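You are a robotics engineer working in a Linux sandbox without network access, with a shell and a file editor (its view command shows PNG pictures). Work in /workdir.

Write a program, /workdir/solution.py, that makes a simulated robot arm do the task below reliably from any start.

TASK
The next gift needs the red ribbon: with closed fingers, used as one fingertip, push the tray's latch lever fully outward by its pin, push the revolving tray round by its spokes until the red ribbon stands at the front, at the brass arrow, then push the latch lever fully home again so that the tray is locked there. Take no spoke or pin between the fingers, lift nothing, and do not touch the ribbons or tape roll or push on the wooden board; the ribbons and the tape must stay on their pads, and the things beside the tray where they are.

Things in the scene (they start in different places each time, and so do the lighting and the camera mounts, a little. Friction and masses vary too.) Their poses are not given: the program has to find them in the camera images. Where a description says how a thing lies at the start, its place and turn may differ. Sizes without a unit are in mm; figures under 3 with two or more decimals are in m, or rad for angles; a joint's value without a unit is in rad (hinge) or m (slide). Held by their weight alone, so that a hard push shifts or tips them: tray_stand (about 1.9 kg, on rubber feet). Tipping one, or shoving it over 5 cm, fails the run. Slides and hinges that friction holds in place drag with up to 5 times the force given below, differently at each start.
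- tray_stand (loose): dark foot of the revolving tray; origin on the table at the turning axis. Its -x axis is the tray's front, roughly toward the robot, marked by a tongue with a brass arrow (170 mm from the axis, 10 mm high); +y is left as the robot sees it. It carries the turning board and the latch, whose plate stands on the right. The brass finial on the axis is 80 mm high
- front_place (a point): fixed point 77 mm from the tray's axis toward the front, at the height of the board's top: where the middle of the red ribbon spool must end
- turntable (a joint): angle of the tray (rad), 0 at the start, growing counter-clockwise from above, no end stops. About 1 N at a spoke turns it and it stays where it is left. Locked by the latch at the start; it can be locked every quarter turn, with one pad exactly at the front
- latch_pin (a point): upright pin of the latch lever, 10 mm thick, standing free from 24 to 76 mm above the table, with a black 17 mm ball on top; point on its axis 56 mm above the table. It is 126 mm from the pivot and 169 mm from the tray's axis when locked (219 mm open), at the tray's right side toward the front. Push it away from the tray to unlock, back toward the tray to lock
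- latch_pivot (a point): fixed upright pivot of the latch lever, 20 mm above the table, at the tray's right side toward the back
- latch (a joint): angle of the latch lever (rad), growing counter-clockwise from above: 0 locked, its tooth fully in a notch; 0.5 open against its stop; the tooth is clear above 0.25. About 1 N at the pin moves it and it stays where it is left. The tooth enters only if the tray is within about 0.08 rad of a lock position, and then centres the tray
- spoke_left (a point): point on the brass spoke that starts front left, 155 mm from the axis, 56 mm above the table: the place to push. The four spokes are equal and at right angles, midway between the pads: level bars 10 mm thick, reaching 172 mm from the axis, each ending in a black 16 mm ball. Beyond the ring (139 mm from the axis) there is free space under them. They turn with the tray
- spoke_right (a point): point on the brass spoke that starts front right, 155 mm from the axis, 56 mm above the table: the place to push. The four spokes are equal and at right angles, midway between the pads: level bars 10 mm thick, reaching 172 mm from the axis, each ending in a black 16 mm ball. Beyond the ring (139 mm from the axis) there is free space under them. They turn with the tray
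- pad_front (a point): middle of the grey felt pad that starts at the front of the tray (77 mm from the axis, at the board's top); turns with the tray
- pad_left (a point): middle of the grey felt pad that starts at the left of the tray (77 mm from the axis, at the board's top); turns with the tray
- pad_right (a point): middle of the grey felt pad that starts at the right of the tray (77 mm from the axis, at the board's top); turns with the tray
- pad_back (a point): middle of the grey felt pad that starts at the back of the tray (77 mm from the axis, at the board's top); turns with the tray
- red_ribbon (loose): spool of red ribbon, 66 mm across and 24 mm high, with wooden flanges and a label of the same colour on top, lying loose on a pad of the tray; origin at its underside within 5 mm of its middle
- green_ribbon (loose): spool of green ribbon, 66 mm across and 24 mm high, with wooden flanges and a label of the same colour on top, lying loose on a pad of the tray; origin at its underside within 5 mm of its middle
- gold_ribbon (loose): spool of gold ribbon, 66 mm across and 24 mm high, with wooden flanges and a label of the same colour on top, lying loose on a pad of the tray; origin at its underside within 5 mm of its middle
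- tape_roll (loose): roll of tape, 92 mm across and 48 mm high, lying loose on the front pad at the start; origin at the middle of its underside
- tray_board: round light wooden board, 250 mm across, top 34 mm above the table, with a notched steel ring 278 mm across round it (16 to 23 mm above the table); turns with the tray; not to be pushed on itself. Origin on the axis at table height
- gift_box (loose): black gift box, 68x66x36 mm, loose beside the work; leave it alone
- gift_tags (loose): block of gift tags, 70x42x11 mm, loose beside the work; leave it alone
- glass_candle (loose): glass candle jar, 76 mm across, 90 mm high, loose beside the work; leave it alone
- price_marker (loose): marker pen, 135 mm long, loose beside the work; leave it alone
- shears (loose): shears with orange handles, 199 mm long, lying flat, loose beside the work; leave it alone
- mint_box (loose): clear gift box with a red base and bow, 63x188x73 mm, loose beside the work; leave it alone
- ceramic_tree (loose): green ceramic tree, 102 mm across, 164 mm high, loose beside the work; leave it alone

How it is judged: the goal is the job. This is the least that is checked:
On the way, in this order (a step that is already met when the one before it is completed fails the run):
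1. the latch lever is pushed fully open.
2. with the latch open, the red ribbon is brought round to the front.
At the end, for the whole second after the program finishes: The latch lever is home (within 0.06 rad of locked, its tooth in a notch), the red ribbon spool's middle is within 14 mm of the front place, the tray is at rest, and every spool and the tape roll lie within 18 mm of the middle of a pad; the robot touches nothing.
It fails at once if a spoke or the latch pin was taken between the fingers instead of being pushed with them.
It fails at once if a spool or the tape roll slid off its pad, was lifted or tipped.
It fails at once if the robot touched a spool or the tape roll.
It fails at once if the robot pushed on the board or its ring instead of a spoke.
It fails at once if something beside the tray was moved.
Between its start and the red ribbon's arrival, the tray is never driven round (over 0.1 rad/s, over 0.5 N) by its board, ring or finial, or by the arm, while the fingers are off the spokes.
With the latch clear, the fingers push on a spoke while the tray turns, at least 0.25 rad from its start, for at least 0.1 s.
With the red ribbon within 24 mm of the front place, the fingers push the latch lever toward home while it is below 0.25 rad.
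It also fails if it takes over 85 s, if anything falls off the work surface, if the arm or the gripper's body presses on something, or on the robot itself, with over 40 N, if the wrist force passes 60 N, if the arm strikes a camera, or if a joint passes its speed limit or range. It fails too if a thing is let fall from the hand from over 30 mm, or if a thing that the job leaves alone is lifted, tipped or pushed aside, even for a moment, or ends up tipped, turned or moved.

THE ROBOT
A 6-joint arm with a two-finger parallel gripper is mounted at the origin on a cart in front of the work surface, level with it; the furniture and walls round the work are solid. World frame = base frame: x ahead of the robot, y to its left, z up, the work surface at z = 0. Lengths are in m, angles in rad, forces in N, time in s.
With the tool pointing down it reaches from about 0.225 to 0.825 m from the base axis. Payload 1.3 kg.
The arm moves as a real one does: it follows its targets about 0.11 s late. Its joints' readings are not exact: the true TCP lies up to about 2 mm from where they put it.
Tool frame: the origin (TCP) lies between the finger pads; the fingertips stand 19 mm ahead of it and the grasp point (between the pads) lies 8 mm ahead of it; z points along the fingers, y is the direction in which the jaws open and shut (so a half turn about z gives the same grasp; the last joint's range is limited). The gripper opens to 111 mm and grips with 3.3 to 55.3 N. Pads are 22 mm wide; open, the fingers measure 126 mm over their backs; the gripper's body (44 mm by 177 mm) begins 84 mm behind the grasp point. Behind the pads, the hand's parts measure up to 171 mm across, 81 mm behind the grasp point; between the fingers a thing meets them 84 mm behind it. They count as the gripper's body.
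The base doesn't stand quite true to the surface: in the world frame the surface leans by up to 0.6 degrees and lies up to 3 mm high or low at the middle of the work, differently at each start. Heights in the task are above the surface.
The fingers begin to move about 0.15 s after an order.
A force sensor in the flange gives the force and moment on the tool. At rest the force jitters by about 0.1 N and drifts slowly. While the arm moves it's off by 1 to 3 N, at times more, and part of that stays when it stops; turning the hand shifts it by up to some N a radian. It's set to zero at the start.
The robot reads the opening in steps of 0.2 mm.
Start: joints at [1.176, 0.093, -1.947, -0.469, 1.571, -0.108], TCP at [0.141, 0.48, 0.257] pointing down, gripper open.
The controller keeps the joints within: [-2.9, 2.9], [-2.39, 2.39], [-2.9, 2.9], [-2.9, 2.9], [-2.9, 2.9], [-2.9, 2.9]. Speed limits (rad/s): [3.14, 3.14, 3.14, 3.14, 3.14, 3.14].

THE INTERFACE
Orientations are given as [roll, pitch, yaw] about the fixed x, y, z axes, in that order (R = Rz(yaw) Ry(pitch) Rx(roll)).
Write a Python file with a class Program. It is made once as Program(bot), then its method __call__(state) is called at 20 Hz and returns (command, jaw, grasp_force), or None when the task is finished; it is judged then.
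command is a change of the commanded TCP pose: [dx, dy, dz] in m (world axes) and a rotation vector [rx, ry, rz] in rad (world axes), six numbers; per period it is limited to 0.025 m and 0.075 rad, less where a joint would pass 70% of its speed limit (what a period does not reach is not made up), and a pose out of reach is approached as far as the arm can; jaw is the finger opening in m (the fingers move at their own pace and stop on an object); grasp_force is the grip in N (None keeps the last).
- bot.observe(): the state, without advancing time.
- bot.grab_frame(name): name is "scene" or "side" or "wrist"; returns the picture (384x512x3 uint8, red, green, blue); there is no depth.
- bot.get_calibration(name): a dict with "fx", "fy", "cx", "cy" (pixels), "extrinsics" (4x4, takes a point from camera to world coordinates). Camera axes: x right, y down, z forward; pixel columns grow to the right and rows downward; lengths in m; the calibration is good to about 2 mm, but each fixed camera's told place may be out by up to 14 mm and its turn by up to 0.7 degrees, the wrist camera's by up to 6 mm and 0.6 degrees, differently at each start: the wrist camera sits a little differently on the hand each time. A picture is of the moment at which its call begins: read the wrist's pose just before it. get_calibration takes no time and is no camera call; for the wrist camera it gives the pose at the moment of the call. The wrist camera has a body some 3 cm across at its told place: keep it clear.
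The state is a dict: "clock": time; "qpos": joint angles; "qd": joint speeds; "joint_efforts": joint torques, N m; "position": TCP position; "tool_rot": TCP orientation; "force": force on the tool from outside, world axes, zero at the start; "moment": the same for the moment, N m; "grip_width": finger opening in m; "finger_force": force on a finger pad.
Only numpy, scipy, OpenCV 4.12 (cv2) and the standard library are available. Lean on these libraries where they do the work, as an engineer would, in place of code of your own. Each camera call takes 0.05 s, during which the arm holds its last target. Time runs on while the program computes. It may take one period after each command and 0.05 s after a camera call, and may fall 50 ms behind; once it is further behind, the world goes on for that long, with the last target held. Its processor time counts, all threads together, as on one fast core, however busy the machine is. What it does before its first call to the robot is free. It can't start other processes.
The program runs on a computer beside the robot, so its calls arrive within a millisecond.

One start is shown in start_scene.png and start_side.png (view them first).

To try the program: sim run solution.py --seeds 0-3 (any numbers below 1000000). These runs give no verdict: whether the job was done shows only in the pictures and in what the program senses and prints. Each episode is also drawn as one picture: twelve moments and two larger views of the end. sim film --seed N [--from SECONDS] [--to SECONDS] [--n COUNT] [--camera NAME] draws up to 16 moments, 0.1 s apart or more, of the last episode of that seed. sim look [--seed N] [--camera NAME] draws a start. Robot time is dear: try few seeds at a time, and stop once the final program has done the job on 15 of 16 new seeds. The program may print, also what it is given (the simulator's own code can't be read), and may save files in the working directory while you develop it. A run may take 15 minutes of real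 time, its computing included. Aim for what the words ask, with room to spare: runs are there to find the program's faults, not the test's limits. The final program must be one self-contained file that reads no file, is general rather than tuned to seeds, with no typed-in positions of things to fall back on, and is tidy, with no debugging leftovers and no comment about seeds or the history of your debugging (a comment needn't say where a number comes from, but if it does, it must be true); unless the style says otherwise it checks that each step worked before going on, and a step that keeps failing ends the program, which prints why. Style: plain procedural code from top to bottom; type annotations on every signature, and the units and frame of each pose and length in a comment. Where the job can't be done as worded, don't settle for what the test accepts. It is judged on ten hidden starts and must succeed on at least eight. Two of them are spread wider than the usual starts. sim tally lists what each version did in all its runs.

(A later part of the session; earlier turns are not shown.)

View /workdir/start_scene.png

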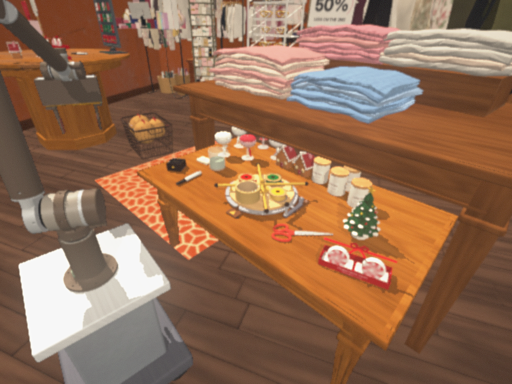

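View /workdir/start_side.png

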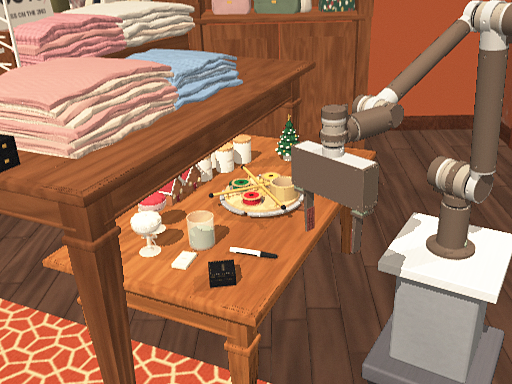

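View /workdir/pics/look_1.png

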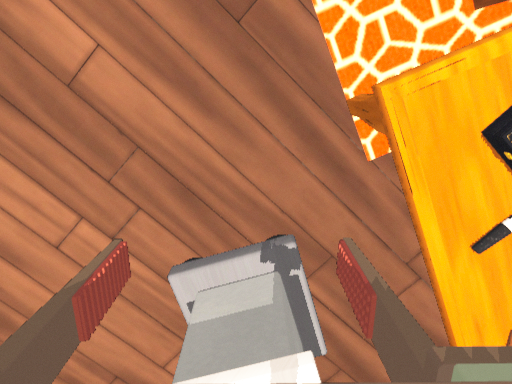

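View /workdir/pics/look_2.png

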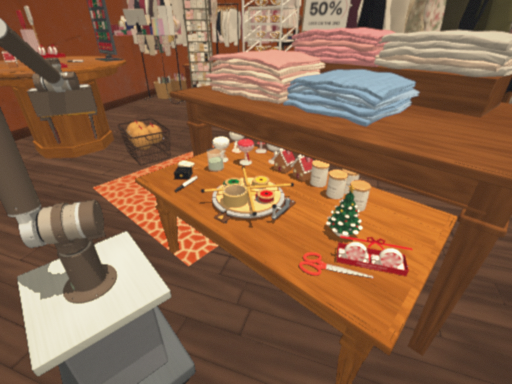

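```bash
cd /workdir; mkdir -p dev; cat > dev/probe.py <<'E'
import numpy as np, cv2, pickle, time
class Program:
    def __init__(s, bot):
        s.bot=bot; s.n=0
    def __call__(s, st):
        np.set_printoptions(precision=4, suppress=True)
        print(st)
        d={'st':st}
        for n in ['scene','side','wrist']:
            c=s.bot.get_calibration(n); print(n,c); d[n]=(s.bot.grab_frame(n),c)
        pickle.dump(d,open('dev/p_%d.pkl'%int(time.time()*1000),'wb'))
        return None
E
sim run dev/probe.py --seeds 0; ls dev pics
```

```text
seed 0: ran (1.45 s)
  peaks (forces smoothed over 0.04 s; joint_speed as a share of its limit): {'wrist_N': 0.04, 'joint_speed': 0.0}
  printed:
    {'clock': 0.0, 'qpos': array([ 1.1765,  0.0928, -1.9541, -0.4595,  1.5724, -0.1076]), 'qd': array([ 0.0008, -0.0013, -0.0019, -0.0014, -0.0029, -0.    ]), 'joint_efforts': array([ -0.009 , -16.5602,   7.9629,  -1.5888,  -0.0029,   0.0031]), 'position': array([0.1394, 0.4756, 0.2528]), 'tool_rot': array([-3.1382,  0.0163,  1.2842]), 'force': array([0., 0., 0.]), 'moment': array([-0.0001, -0.0011,  0.0006]), 'finger_force': 0.0, 'grip_width': 0.1111}
    scene {'fx': 278.32424234446074, 'fy': 278.32424234446074, 'cx': 252.56789801053222, 'cy': 188.33693952607004, 'extrinsics': array([[ 0.7557, -0.354 ,  0.551 , -0.0187],
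           [-0.6538, -0.3587,  0.6662, -0.7022],
           [-0.0382, -0.8637, -0.5026,  0.5924],
           [ 0.    ,  0.    ,  0.    ,  1.    ]])}
    side {'fx': 522.5937396868741, 'fy': 522.5937396868741, 'cx': 265.5706440979591, 'cy': 186.0721071681601, 'extrinsics': array([[-0.8605, -0.2078,  0.4651, -0.2248],
           [-0.5093,  0.3749, -0.7746,  1.2963],
           [-0.0135, -0.9035, -0.4284,  0.7707],
           [ 0.    ,  0.    ,  0.    ,  1.    ]])}
    wrist {'fx': 335.56356541405745, 'fy': 335.56356541405745, 'cx': 256.65464110544036, 'cy': 190.98379984369578, 'extrinsics': array([[ 0.959 , -0.269 , -0.0891,  0.1777],
           [-0.2834, -0.9134, -0.2921,  0.5525],
           [-0.0028,  0.3053, -0.9522,  0.3983],
           [ 0.    ,  0.    ,  0.    ,  1.    ]])}
1 run
dev:
p_1799214222372.pkl
probe.py

pics:
look_1.png
look_2.png
```

```bash
cd /workdir; cat > dev/g.py <<'E'
import numpy as np, pickle, glob, cv2
from scipy.spatial.transform import Rotation as Rot
np.set_printoptions(precision=3, suppress=True)
d=pickle.load(open(sorted(glob.glob('dev/p_*.pkl'))[0],'rb'))
def ray(c,u,v):
    E=c['extrinsics']; return E[:3,3],E[:3,:3]@np.array([(u-c['cx'])/c['fx'],(v-c['cy'])/c['fy'],1])
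def bp(c,u,v,z):
    o,r=ray(c,u,v); return o+r*(z-o[2])/r[2]
def tri(a,b):
    A=0;B=0
    for o,r in (a,b):
        r=r/np.linalg.norm(r);P=np.eye(3)-np.outer(r,r);A=A+P;B=B+P@o
    return np.linalg.solve(A,B)
cs=d['scene'][1]; cd=d['side'][1]
for n,p in dict(c=(262,185,.056),fl=(216,185,.056),fr=(266,211,.056),br=(306,183,.056),pin=(287,204,.08),tree=(361,236,0),jar=(321,182,0),house=(292,172,0),glass=(247,159,0),candle=(217,169,0),corner=(138,170,0),corner2=(385,342,0)).items(): print(n,bp(cs,*p))
st=d['st'];R=Rot.from_euler('xyz',st['tool_rot']).as_matrix();E=d['wrist'][1]['extrinsics']
print(R.T@(E[:3,3]-st['position']));print(R.T@E[:3,:3])
print('upper table corner',tri(ray(cs,175,87),ray(cd,60,198)))
for z in (.25,.3,.35): print(z,bp(cs,175,87,z),bp(cs,512,170,z),bp(cd,60,198,z),bp(cd,316,64,z))
cv2.imwrite('/tmp/a.png',np.hstack([d[n][0][...,::-1] for n in ('scene','side')]))
E
python3 dev/g.py
```

View /tmp/a.png

```text
c [0.613 0.003 0.056]
fl [0.483 0.131 0.056]
fr [ 0.503 -0.137  0.056]
br [ 0.745 -0.107  0.056]
pin [ 0.557 -0.181  0.08 ]
tree [ 0.68 -0.39  0.  ]
jar [ 0.878 -0.084  0.   ]
house [0.861 0.068 0.   ]
glass [0.808 0.332 0.   ]
candle [0.63  0.346 0.   ]
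corner [0.344 0.619 0.   ]
corner2 [ 0.406 -0.609  0.   ]
[ 0.082  0.015 -0.147]
[[-0.001 -0.957 -0.29 ]
 [ 1.    -0.001  0.   ]
 [-0.001 -0.29   0.957]]
upper table corner [0.638 0.692 0.319]
0.25 [0.887 1.187 0.25 ] [ 0.891 -0.645  0.25 ] [0.713 0.632 0.25 ] [ 0.801 -0.874  0.25 ]
0.3 [0.755 0.911 0.3  ] [ 0.758 -0.653  0.3  ] [0.623 0.696 0.3  ] [ 0.702 -0.665  0.3  ]
0.35 [0.622 0.635 0.35 ] [ 0.625 -0.662  0.35 ] [0.533 0.76  0.35 ] [ 0.604 -0.457  0.35 ]
```

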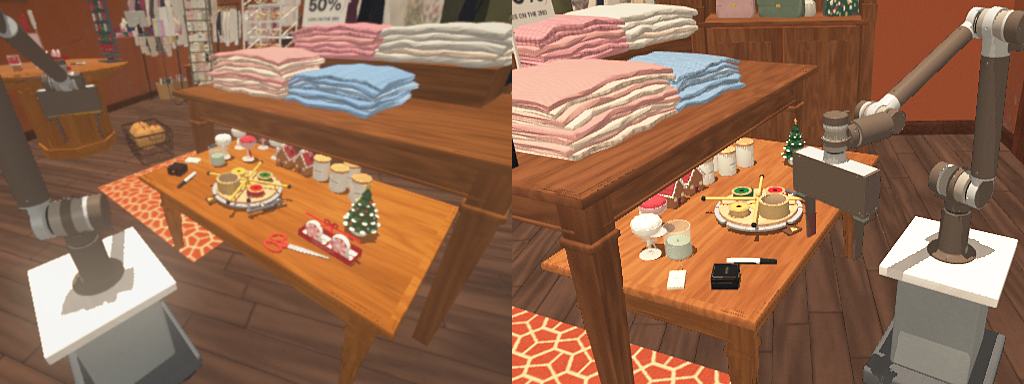

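```bash
cd /workdir; python3 -c "
import cv2
a=cv2.imread('/tmp/a.png')
cv2.imwrite('/tmp/b.png',cv2.resize(a[:,:512],None,fx=3,fy=3,interpolation=cv2.INTER_CUBIC))
cv2.imwrite('/tmp/c.png',cv2.resize(a[:,512:],None,fx=3,fy=3,interpolation=cv2.INTER_CUBIC))"
```

View /tmp/b.png

View /tmp/c.png

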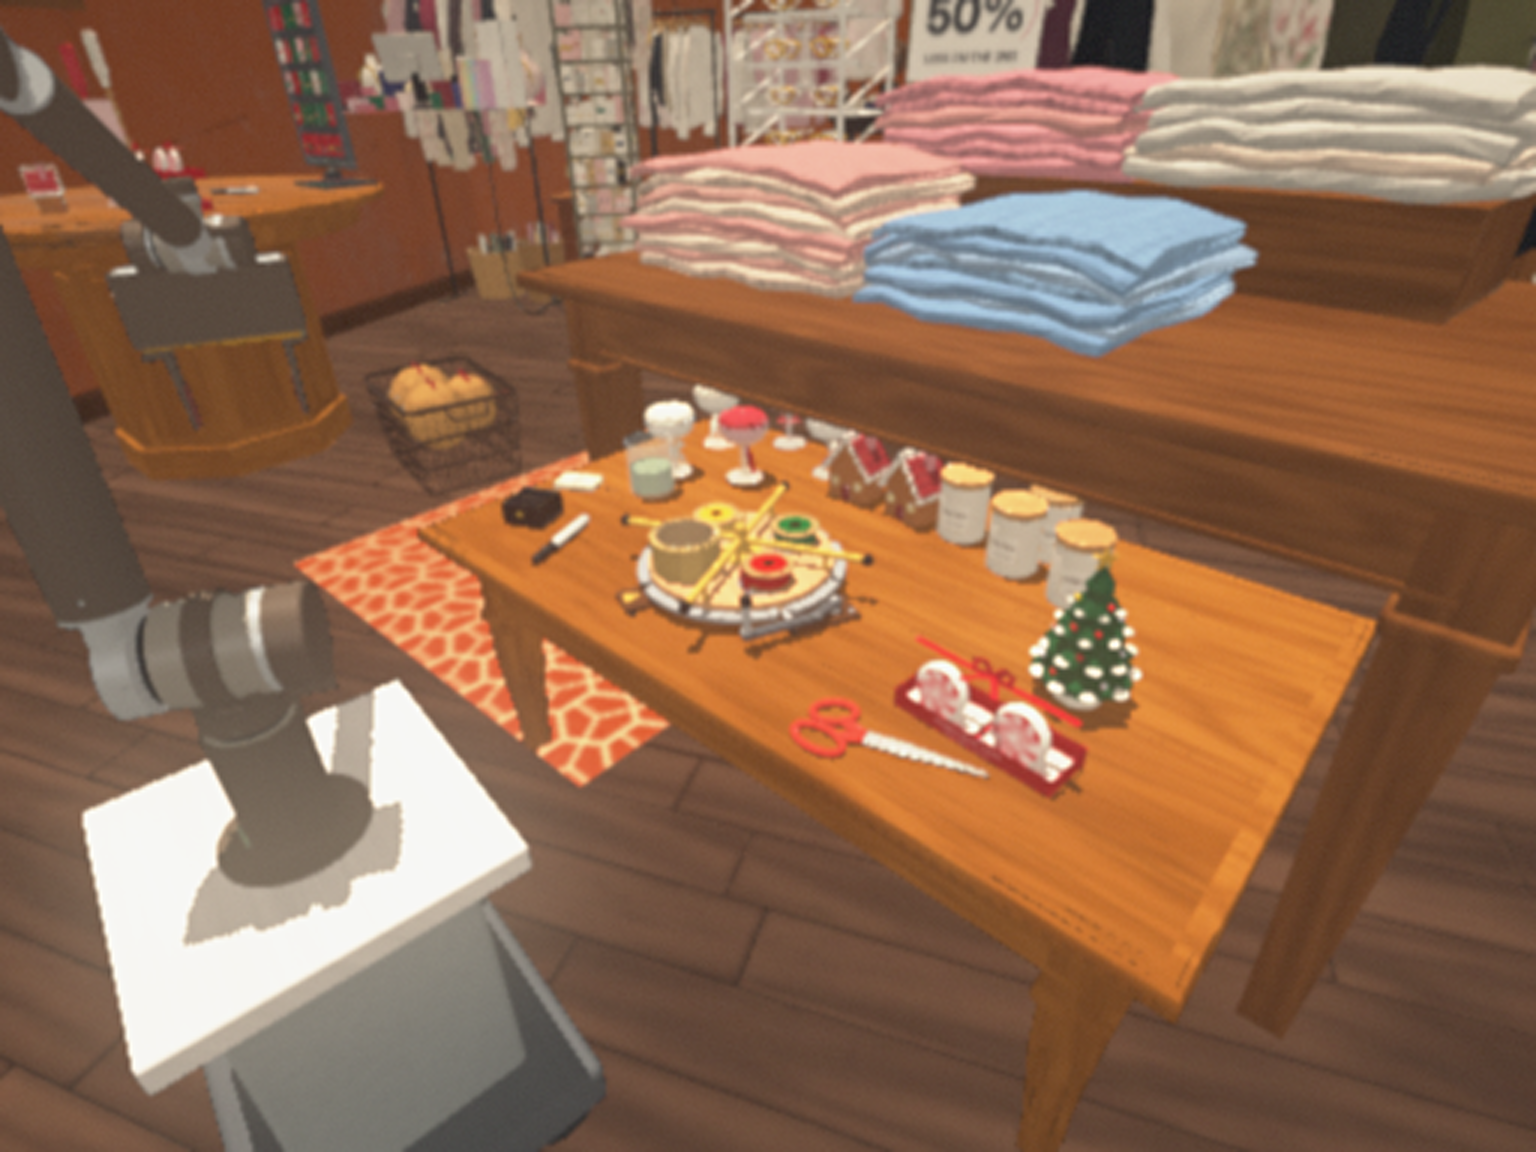

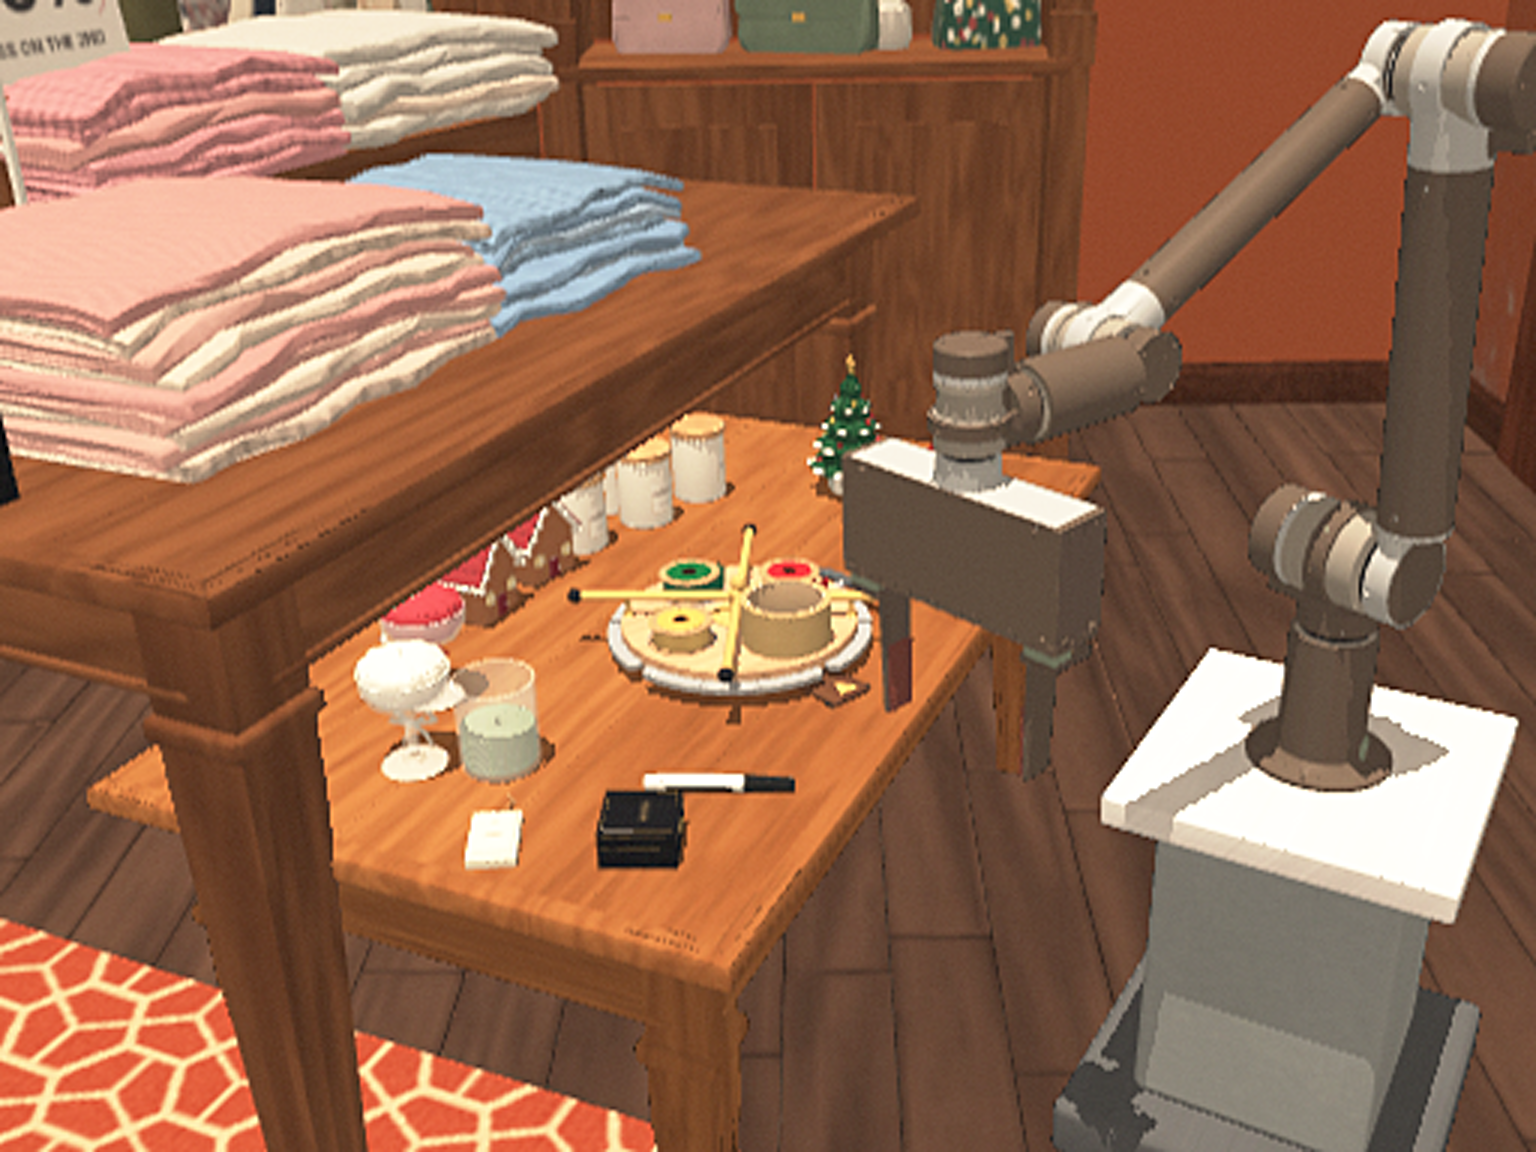

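```bash
cd /workdir; cat >> dev/g.py <<'E'
print('----')
f=lambda a,b: tri(ray(cs,a[0]/3-.33,a[1]/3-.33),ray(cd,b[0]/3-.33,b[1]/3-.33))
print('corner',f((520,277),(210,597)))
print('fl',f((626,519),(726,675)),'br',f((868,560),(750,528)),'bl',f((785,483),(574,596)))
print('red',f((768,563),(788,570)), 'tree top',f((1108,555),(850,360)), 'candle',f((652,465),(498,720)),'arrow',f((631,597),(846,688)))
for z in (.3,.33,.36): print(bp(cd,915/3,201/3,z),bp(cs,512,495/3,z))
print('pin',bp(cs,746/3,601/3,.08),'fr',bp(cs,684/3,607/3,.056))
E
python3 dev/g.py | sed -n '/----/,$p'; for s in 2 3 4 5; do sim look --seed $s --camera scene; done; python3 -c "
import cv2,numpy as np
ims=[cv2.imread(f'pics/look_{i}.png') for i in (3,4,5,6)]
ims=[cv2.resize(i[110:310,130:430],None,fx=2.5,fy=2.5,interpolation=cv2.INTER_CUBIC) for i in ims]
cv2.imwrite('/tmp/a.png',np.vstack([np.hstack(ims[:2]),np.hstack(ims[2:])]))"
```

View /tmp/a.png

```text
----
corner [0.621 0.68  0.307]
fl [0.504 0.232 0.053] br [ 0.671 -0.078  0.046] bl [0.742 0.159 0.05 ]
red [0.572 0.003 0.049] tree top [ 0.701 -0.371  0.158] candle [0.653 0.384 0.042] arrow [0.435 0.125 0.003]
[ 0.717 -0.595  0.3  ] [ 0.788 -0.648  0.3  ]
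[ 0.657 -0.475  0.33 ] [ 0.705 -0.653  0.33 ]
[ 0.597 -0.354  0.36 ] [ 0.622 -0.659  0.36 ]
pin [ 0.48  -0.075  0.08 ] fr [ 0.442 -0.004  0.056]
picture: /workdir/pics/look_3.png
picture: /workdir/pics/look_4.png
picture: /workdir/pics/look_5.png
picture: /workdir/pics/look_6.png
```

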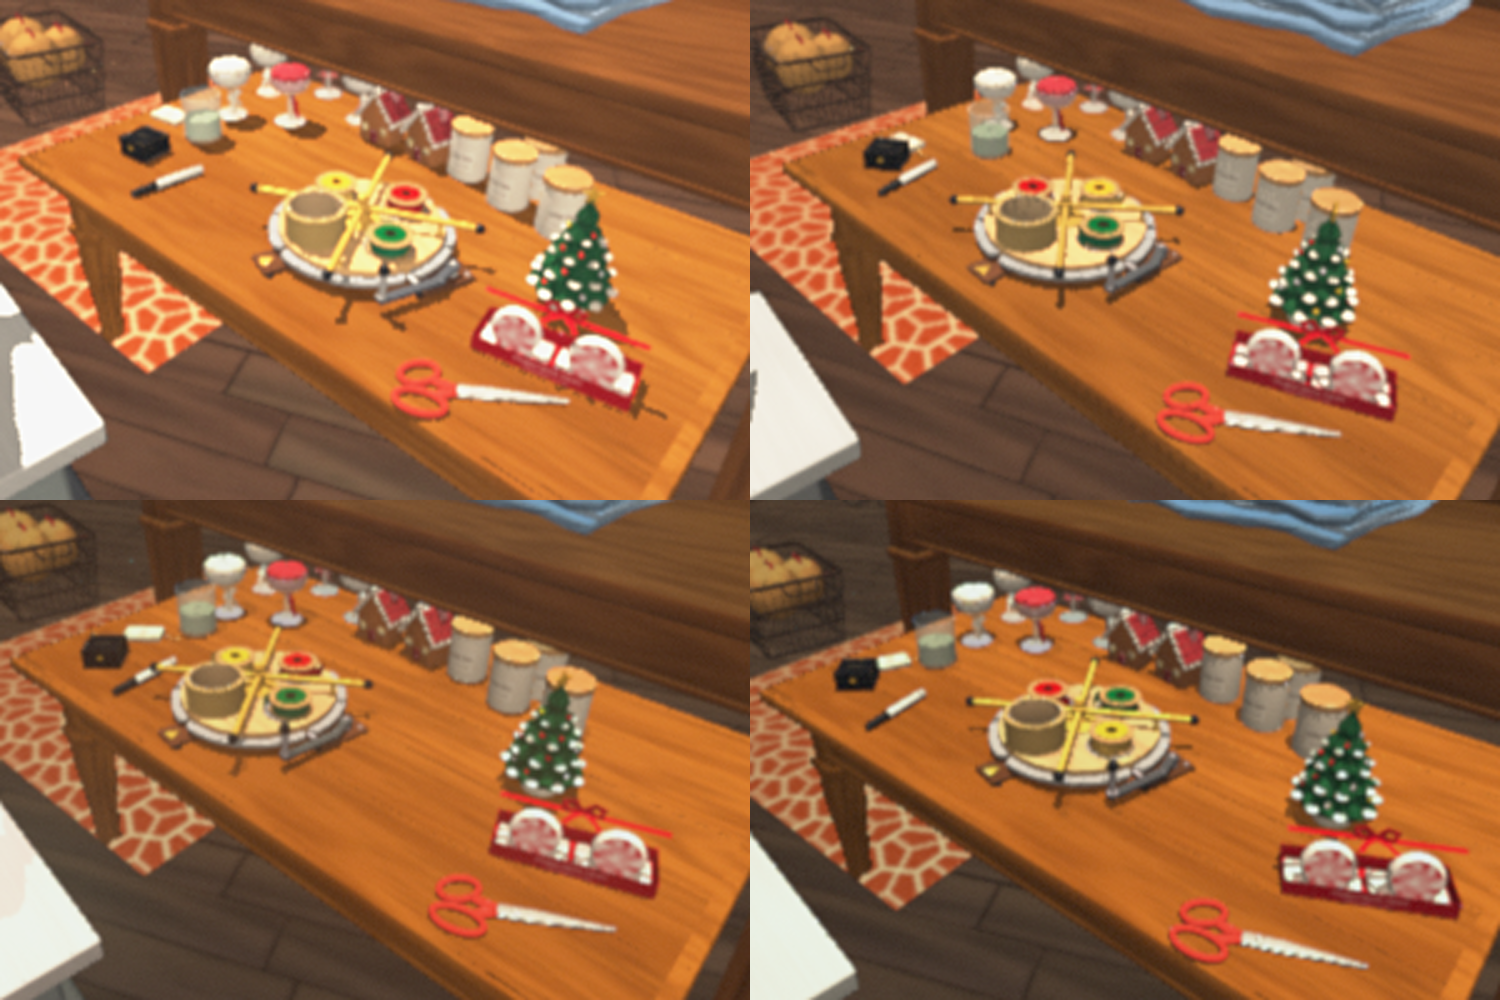

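```bash
cd /workdir; cat > dev/coarse.py <<'E'
import numpy as np, pickle, glob, cv2,time
d=pickle.load(open(sorted(glob.glob('dev/p_*.pkl'))[0],'rb'))
def project(c,P):
    E=c['extrinsics'];q=(P-E[:3,3])@E[:3,:3]
    return np.stack([c['fx']*q[...,0]/q[...,2]+c['cx'],c['fy']*q[...,1]/q[...,2]+c['cy']],-1)
cell=.004
xs=np.arange(.1,1.05,cell);ys=np.arange(-.7,.7,cell)
X,Y=np.meshgrid(xs,ys,indexing='ij')
k=np.arange(-45,46)*cell;r=np.hypot(*np.meshgrid(k,k))
ring=((r>.124)&(r<.142)).astype(np.float32);out=((r>.152)&(r<.175)).astype(np.float32);inn=((r>.09)&(r<.114)).astype(np.float32)
K=ring/ring.sum()-.5*out/out.sum()-.5*inn/inn.sum()
def score(im,c):
    uv=project(c,np.stack([X,Y,X*0+.022],-1)).astype(np.float32)
    top=cv2.remap(im,uv,None,cv2.INTER_LINEAR,borderMode=cv2.BORDER_REPLICATE)
    s=cv2.cvtColor(top,cv2.COLOR_RGB2HSV)[...,1].astype(np.float32)/255
    return top,cv2.filter2D(np.clip((.45-s)/.3,0,1),-1,K)
def rep(s):
    i,j=np.unravel_index(s.argmax(),s.shape);m=s.copy();m[np.hypot(X-xs[i],Y-ys[j])<.05]=0
    return np.round([xs[i],ys[j],s.max(),m.max()],3)
o=[]
for n in ('scene','side'):
    top,s=score(*d[n]);print(n,rep(s));o+=[top[...,::-1],cv2.cvtColor(np.clip(s*400,0,255).astype(np.uint8),cv2.COLOR_GRAY2BGR)]
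for f in ['pics/look_%d.png'%i for i in range(2,7)]+['start_scene.png']:
    print(f,rep(score(cv2.imread(f)[...,::-1].copy(),d['scene'][1])[1]))
print(rep(score(cv2.imread('start_side.png')[...,::-1].copy(),d['side'][1])[1]))
cv2.imwrite('/tmp/a.png',cv2.resize(np.vstack([np.hstack(o[:2]),np.hstack(o[2:])]),None,fx=2,fy=2))
E
python3 dev/coarse.py
```

View /tmp/a.png

```text
scene [0.596 0.076 0.421 0.2  ]
side [0.564 0.1   0.389 0.181]
pics/look_2.png [0.56  0.024 0.433 0.166]
pics/look_3.png [ 0.604 -0.076  0.43   0.177]
pics/look_4.png [ 0.564 -0.016  0.402  0.196]
pics/look_5.png [0.552 0.108 0.386 0.172]
pics/look_6.png [ 0.572 -0.04   0.393  0.16 ]
start_scene.png [0.608 0.    0.412 0.199]
[0.568 0.004 0.413 0.184]
```

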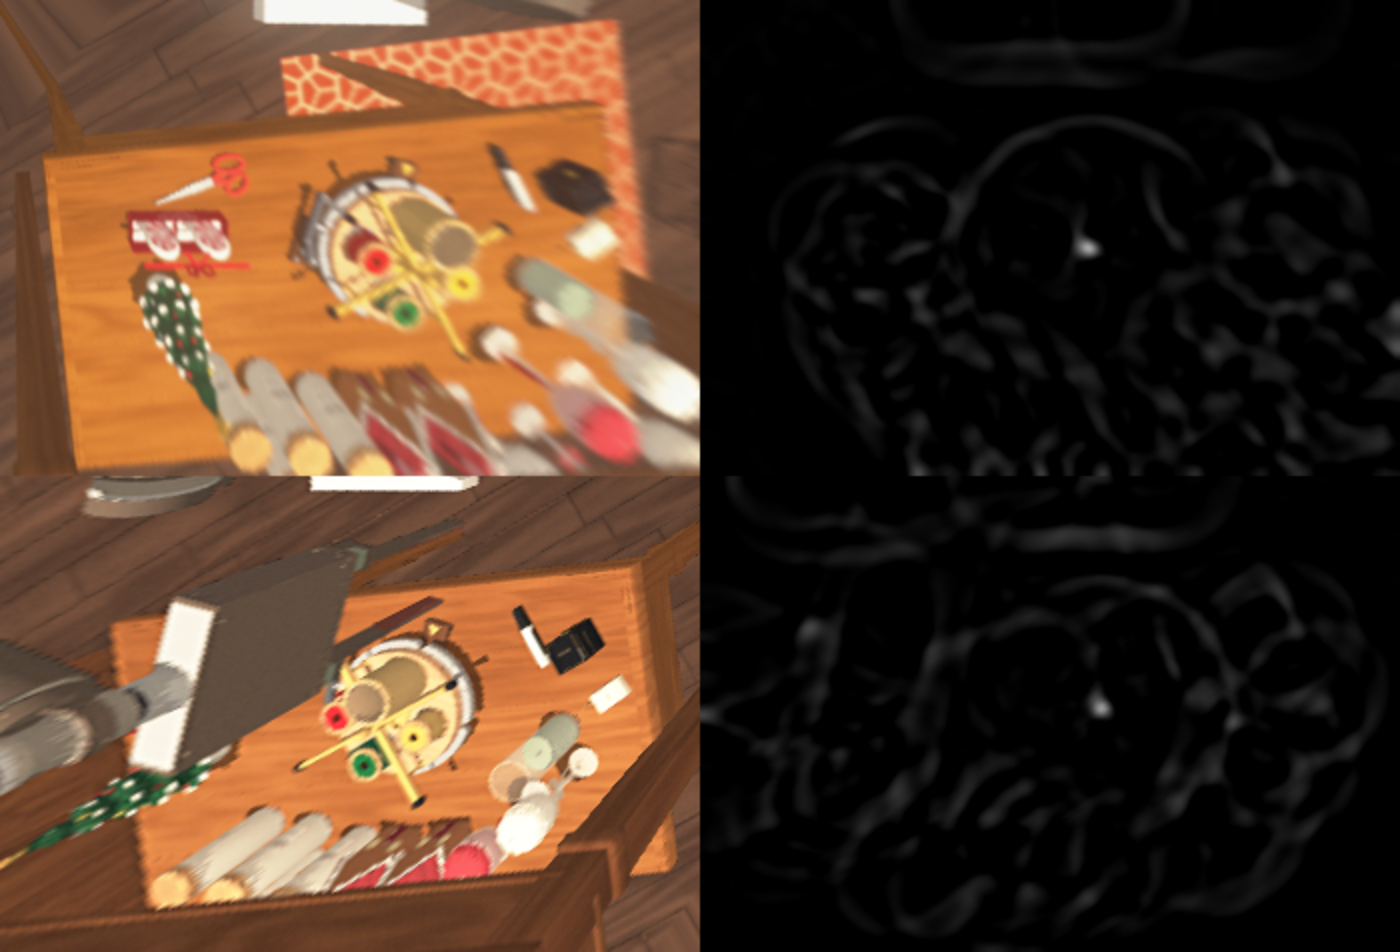

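```bash
cd /workdir; cat > dev/collect.py <<'E'
import numpy as np, cv2, pickle, time
from scipy.spatial.transform import Rotation as Rot
def project(c,P):
    E=c['extrinsics'];q=(P-E[:3,3])@E[:3,:3]
    return np.stack([c['fx']*q[...,0]/q[...,2]+c['cx'],c['fy']*q[...,1]/q[...,2]+c['cy']],-1)
cell=.004
xs=np.arange(.2,.95,cell);ys=np.arange(-.5,.5,cell)
X,Y=np.meshgrid(xs,ys,indexing='ij')
k=np.arange(-45,46)*cell;r=np.hypot(*np.meshgrid(k,k))
ring=((r>.124)&(r<.142)).astype(np.float32);out=((r>.152)&(r<.175)).astype(np.float32);inn=((r>.09)&(r<.114)).astype(np.float32)
K=ring/ring.sum()-.5*out/out.sum()-.5*inn/inn.sum()
def peak(im,c):
    uv=project(c,np.stack([X,Y,X*0+.022],-1)).astype(np.float32)
    top=cv2.remap(im,uv,None,cv2.INTER_LINEAR,borderMode=cv2.BORDER_REPLICATE)
    s=cv2.cvtColor(top,cv2.COLOR_RGB2HSV)[...,1].astype(np.float32)/255
    s=cv2.filter2D(np.clip((.45-s)/.3,0,1),-1,K)
    i,j=np.unravel_index(s.argmax(),s.shape);return np.array([xs[i],ys[j],.056])
def hand(yaw,lean): return Rot.from_euler('xyz',[np.pi,-lean,yaw])
def move(bot,p,R,v=.3,w=1.0):
    st=bot.observe();dp=p-st['position'];dr=(R*Rot.from_euler('xyz',st['tool_rot']).inv()).as_rotvec()
    n=int(max(np.linalg.norm(dp)/v,np.linalg.norm(dr)/w,.3)*1.57*20)+1
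    for d in np.diff((1-np.cos(np.linspace(0,np.pi,n+1)))/2): yield np.r_[dp*d,dr*d],0.,20.
    for _ in range(7): yield np.zeros(6),0.,20.
    st=bot.observe();print(round(st['clock'],2),'err',(st['position']-p)*1e3,'q',st['qpos'],'qd',abs(st['qd']).max().round(4),'F',st['force'])
def run(bot):
    np.set_printoptions(precision=3, suppress=True)
    L=[]
    def shot(n):
        st=bot.observe();c=bot.get_calibration(n);im=bot.grab_frame(n);L.append((n,im,c,st));return im,c
    a,b=peak(*shot('scene')),peak(*shot('side'));c=(a+b)/2;print(a,b)
    for yaw,lean,dist in((-.7,.6,.36),(0,.6,.36),(.7,.6,.36)):
        R=hand(yaw,lean)
        p=c-R.apply(np.array([.082,.015,-.147])+dist*np.array([-.29,0,.957]))
        yield from move(bot,p,R); shot('wrist')
    yield from move(bot,c+[-.09,-.15,.09],hand(0,.35)); shot('wrist');shot('scene');shot('side')
    pickle.dump(L,open('dev/c_%d.pkl'%int(time.time()*1000),'wb'))
class Program:
    def __init__(s, bot): s.g=run(bot)
    def __call__(s, st): return next(s.g,None)
E
sim run dev/collect.py --seeds 0-2; cat > dev/show.py <<'E'
import pickle,glob,cv2,numpy as np,sys
fs=sorted(glob.glob('dev/c_*.pkl'))
rows=[np.hstack([e[1][...,::-1] for e in pickle.load(open(f,'rb')) if e[0]=='wrist']) for f in fs]
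cv2.imwrite('/tmp/a.png',np.vstack(rows))
E
python3 dev/show.py
```

View /tmp/a.png

```text
seed 0: ran (9.8 s)
  peaks (forces smoothed over 0.04 s; joint_speed as a share of its limit): {'wrist_N': 1.05, 'joint_speed': 0.41}
  printed:
    [0.596 0.076 0.056] [0.564 0.1   0.056]
    3.7 err [2.065 3.818 4.598] q [ 0.399  0.268 -2.122 -1.126  1.028  1.015] qd 0.0037 F [  3.265 -10.058   4.147]
    5.25 err [ 0.686  1.187 -0.096] q [ 0.133  0.217 -2.42  -1.662  1.497  0.106] qd 0.0775 F [ 4.694 -6.904  4.222]
    6.75 err [-1.056 -3.379 -0.96 ] q [-0.221  0.153 -2.358 -1.334  2.031 -0.819] qd 0.0217 F [ 2.923 -2.124  4.164]
    8.35 err [0.56  2.86  1.276] q [-0.269  0.331 -2.389 -1.49   1.667 -0.258] qd 0.0148 F [ 5.13  -6.397  3.164]
seed 1: ran (9.8 s)
  peaks (forces smoothed over 0.04 s; joint_speed as a share of its limit): {'wrist_N': 1.24, 'joint_speed': 0.42}
  printed:
    [0.584 0.036 0.056] [0.572 0.04  0.056]
    3.7 err [3.233 0.823 4.611] q [ 0.297  0.244 -2.189 -1.22   1.058  0.91 ] qd 0.0095 F [-8.502  4.085 -2.547]
    5.25 err [ 0.287  2.721 -0.116] q [ 0.005  0.197 -2.454 -1.68   1.569 -0.003] qd 0.0131 F [-7.096  0.45  -2.365]
    6.75 err [-1.43  -0.342 -0.963] q [-0.335  0.133 -2.34  -1.236  2.076 -0.945] qd 0.0147 F [-3.584 -1.546 -2.212]
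    8.35 err [0.821 0.905 1.363] q [-0.385  0.337 -2.364 -1.459  1.702 -0.365] qd 0.0094 F [-6.828  0.186 -1.057]
seed 2: ran (9.9 s)
  peaks (forces smoothed over 0.04 s; joint_speed as a share of its limit): {'wrist_N': 1.28, 'joint_speed': 0.4}
  printed:
    [ 0.6   -0.08   0.056] [ 0.612 -0.056  0.056]
    3.75 err [1.557 3.899 4.631] q [ 0.066  0.284 -2.207 -1.389  1.156  0.666] qd 0.0031 F [-3.27  -0.255  0.035]
    5.3 err [ 0.515 -2.903 -0.162] q [-0.271  0.238 -2.378 -1.63   1.716 -0.224] qd 0.016 F [-2.257 -1.029 -0.469]
    6.85 err [-0.989  4.197 -1.344] q [-0.519  0.207 -2.168 -1.026  2.131 -1.159] qd 0.0118 F [-0.576 -1.14  -0.219]
    8.45 err [ 0.837 -0.412  1.876] q [-0.563  0.419 -2.175 -1.327  1.755 -0.535] qd 0.0092 F [-1.523 -1.177 -0.218]
seed 0 drawn, picture: /workdir/pics/film_4_0.png
seed 1 drawn, picture: /workdir/pics/film_4_1.png
seed 2 drawn, picture: /workdir/pics/film_4_2.png
3 run
```

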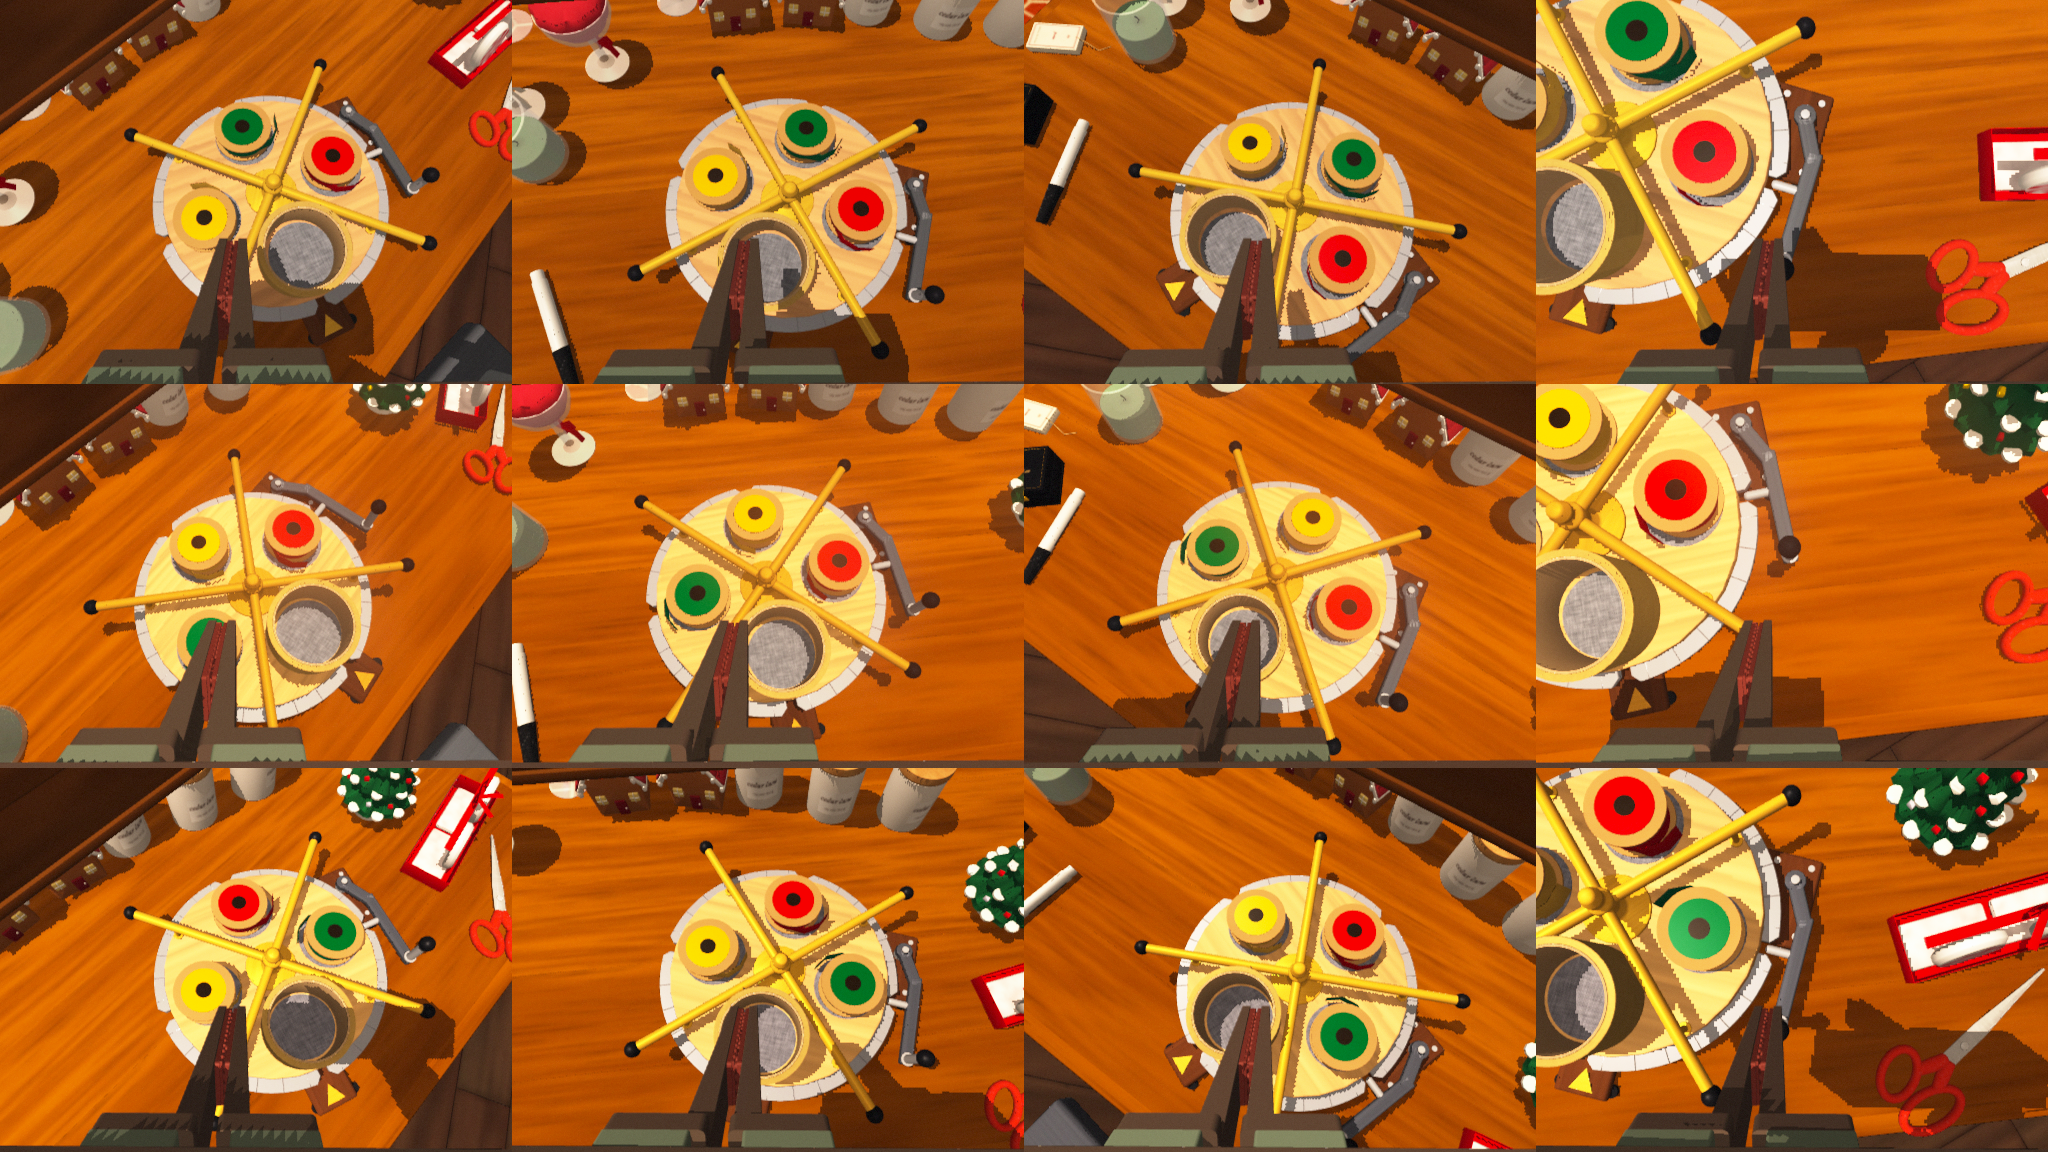

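```bash
cd /workdir; cat > dev/fit.py <<'E'
import numpy as np, pickle, glob, cv2,time
from scipy.spatial.transform import Rotation as Rot
from scipy.optimize import least_squares
from scipy.spatial import cKDTree
from scipy import ndimage
np.set_printoptions(precision=4, suppress=True,linewidth=150)
def pose(c,m):
    D=np.eye(4);D[:3,:3]=Rot.from_rotvec(m[3:]).as_matrix();D[:3,3]=m[:3];return c['extrinsics']@D
def project(c,P,m=np.zeros(6)):
    E=pose(c,m);q=(P-E[:3,3])@E[:3,:3]
    return np.stack([c['fx']*q[...,0]/q[...,2]+c['cx'],c['fy']*q[...,1]/q[...,2]+c['cy']],-1)
def bp(c,uv,z,m=np.zeros(6)):
    E=pose(c,m);r=np.c_[(uv[:,0]-c['cx'])/c['fx'],(uv[:,1]-c['cy'])/c['fy'],np.ones(len(uv))]@E[:3,:3].T
    return E[:3,3]+r*((z-E[2,3])/r[:,2:])
def ball(im,c,P,rad,reach,m=np.zeros(6)):
    E=pose(c,m);los=P-E[:3,3];los/=np.linalg.norm(los)
    a=np.cross(los,E[:3,1]);a/=np.linalg.norm(a);b=np.cross(los,a)
    cell=.0004;n=int((reach+rad+.004)/cell);k=np.arange(-n,n+1)*cell
    pts=P+k[None,:,None]*a+k[:,None,None]*b
    uv=project(c,pts,m).astype(np.float32)
    patch=cv2.remap(im[...,0].astype(np.float32),uv,None,cv2.INTER_LINEAR,borderMode=cv2.BORDER_REPLICATE)
    patch=np.log(patch+40)
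    ang=np.arange(24)*np.pi/12;h=int(reach/cell);S=[]
    for t in ang:
        d=np.array([np.cos(t),np.sin(t)])/cell
        g=lambda r:cv2.getRectSubPix(patch,(2*h+1,2*h+1),tuple(n+d*r))
        S.append(g(rad+.0012)-np.maximum(g(rad-.0012),g(rad*.5)))
    S=np.array(S);s=np.tanh(S/.4).mean(0)
    i,j=np.unravel_index(s.argmax(),s.shape)
    return uv[n-h+i,n-h+j],s.max(),(patch,n-h+j,n-h+i)
if __name__=='__main__':
  tiles=[]
  for f,g in zip(sorted(glob.glob('dev/c_*.pkl')),[(.585,.085,-.29),(.578,.038,.2),(.605,-.07,-.28)]):
    L=[e for e in pickle.load(open(f,'rb')) if e[0]=='wrist']
    def model(p):
        a=np.pi/4+np.arange(4)*np.pi/2
        loc=np.vstack([np.c_[.172*np.cos(a),.172*np.sin(a),a*0+.056],p[12:15]])
        return Rot.from_rotvec([p[4],p[5],0]).apply(Rot.from_rotvec([0,0,p[3]]).apply(loc))+p[:3]
    p=np.r_[g[0],g[1],0,g[2],np.zeros(8),-.058,-.159,.08,0]
    for reach in (.025,.008):
        obs=[];row=[]
        for vi,(n,im,c,st) in enumerate(L):
            for k,P in enumerate(model(p)):
                t=time.time();uv,s,(pa,j,i)=ball(im,c,P,.008 if k<4 else .0085,reach,p[6:12])
                if s>.5: obs.append((vi,k,uv))
                T=cv2.cvtColor(np.clip((np.exp(pa)-40),0,255).astype(np.uint8),cv2.COLOR_GRAY2BGR);cv2.circle(T,(int(j),int(i)),20,(0,255,0) if s>.5 else (0,0,255),1)
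                T=cv2.resize(T,(100,100));cv2.putText(T,'%.2f'%s,(0,12),0,.45,(0,255,255));row.append(T)
        def res(p):
            M=model(p)
            r=[(project(L[v][2],M[k],p[6:12])-uv)/.6 for v,k,uv in obs]
            return np.r_[np.ravel(r),p[2]/.003,p[4:6]/.006,p[6:9]/.003,p[9:12]/.006,p[15]]
        o=least_squares(res,p,loss='soft_l1',x_scale=.01);p=o.x
    tiles.append(np.hstack(row))
    print(p[:6],'mount',p[6:12],'pin',p[12:15],np.hypot(*p[12:14]));print((o.fun[:2*len(obs)]*.6).round(1))
    print('sd',np.sqrt(np.diag(np.linalg.inv(o.jac.T@o.jac))))
    n,im,c,st=L[1];R=Rot.from_euler('xyz',st['tool_rot'])
    tip=R.apply([[.011,-.0075,.019],[.011,.0075,.019]])+st['position']
    print('tip',project(c,tip).ravel(),project(c,tip,p[6:12]).ravel())
    big=cv2.resize(im[...,::-1],None,fx=4,fy=4,interpolation=cv2.INTER_CUBIC)
    for m,col in((np.zeros(6),(255,0,0)),(p[6:12],(0,255,0))):
        for u in project(c,tip,m): cv2.circle(big,tuple(int(x) for x in u*4+1.5),4,col,-1)
    cv2.imwrite('/tmp/t%d.png'%len(tiles),big[800:1300,700:1200])
    pickle.dump(p,open(f.replace('c_','fit_'),'wb'))
  cv2.imwrite('/tmp/a.png',np.vstack(tiles+[np.hstack([cv2.imread('/tmp/t%d.png'%i) for i in (1,2,3,3)])]))
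E
python3 dev/fit.py
```

View /tmp/a.png

```text
[ 0.582   0.0695  0.0027 -0.288   0.0042  0.003 ] mount [-0.002  -0.003   0.0029  0.0031  0.0053  0.    ] pin [-0.0596 -0.1585  0.0661] 0.16934435677801246
[-0.  -0.4  0.3  0.2 -0.  -0.   0.1  0.  -0.1  0.1 -0.  -0.3 -0.7  0.1  0.1 -0.5  0.   0.2 -0.1  0.4  0.2  0.1  0.1 -0.   0.5  0.2 -0.4  0.  -0.
 -0.2]
sd [0.0004 0.0005 0.0028 0.0044 0.0041 0.0044 0.0013 0.0017 0.0026 0.0042 0.0033 0.004  0.0005 0.0006 0.0014 1.    ]
tip [215.3252 228.7172 243.3838 228.6953] [216.6221 236.0779 245.1735 236.0348]
[0.5778 0.04   0.0006 0.2159 0.0012 0.008 ] mount [ 0.0018 -0.0016  0.0013  0.006   0.0058 -0.0012] pin [-0.0599 -0.1569  0.0693] 0.1679211134956648
[-0.1 -0.1  0.3 -0.  -0.  -0.1  0.1  0.2 -0.4 -0.2 -0.  -0.1  0.  -0.   0.1 -0.1  0.   0.2  0.4  0.3 -0.4 -0.1  0.  -0.   0.1 -0.1 -0.   0. ]
sd [0.0004 0.0004 0.0022 0.0045 0.0045 0.0054 0.0017 0.0018 0.0021 0.0045 0.0043 0.0041 0.0005 0.0008 0.0018 1.    ]
tip [215.2975 228.7399 243.3549 228.7172] [209.451  233.9836 237.7675 233.9752]
[ 0.6054 -0.0816 -0.0013 -0.2444  0.0071  0.0004] mount [-0.0028 -0.0036  0.0004  0.0014  0.0018 -0.0081] pin [-0.0597 -0.158   0.0665] 0.1688749431674951
[-0.2 -0.2  0.1  0.2  0.  -0.3  0.   0.1 -0.2  0.1  0.  -0.2  0.1  0.1  0.1 -0.3  0.  -0.1 -0.3  0.3  0.1  0.3  0.1 -0.4 -0.3 -0.2  0.1  0.5]
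sd [0.0004 0.0005 0.0022 0.0045 0.0045 0.0041 0.0013 0.0017 0.0021 0.0041 0.0031 0.0043 0.0008 0.0023 0.0043 1.    ]
tip [215.2584 228.7524 243.3138 228.7286] [219.5039 235.7793 247.6369 235.9777]
```

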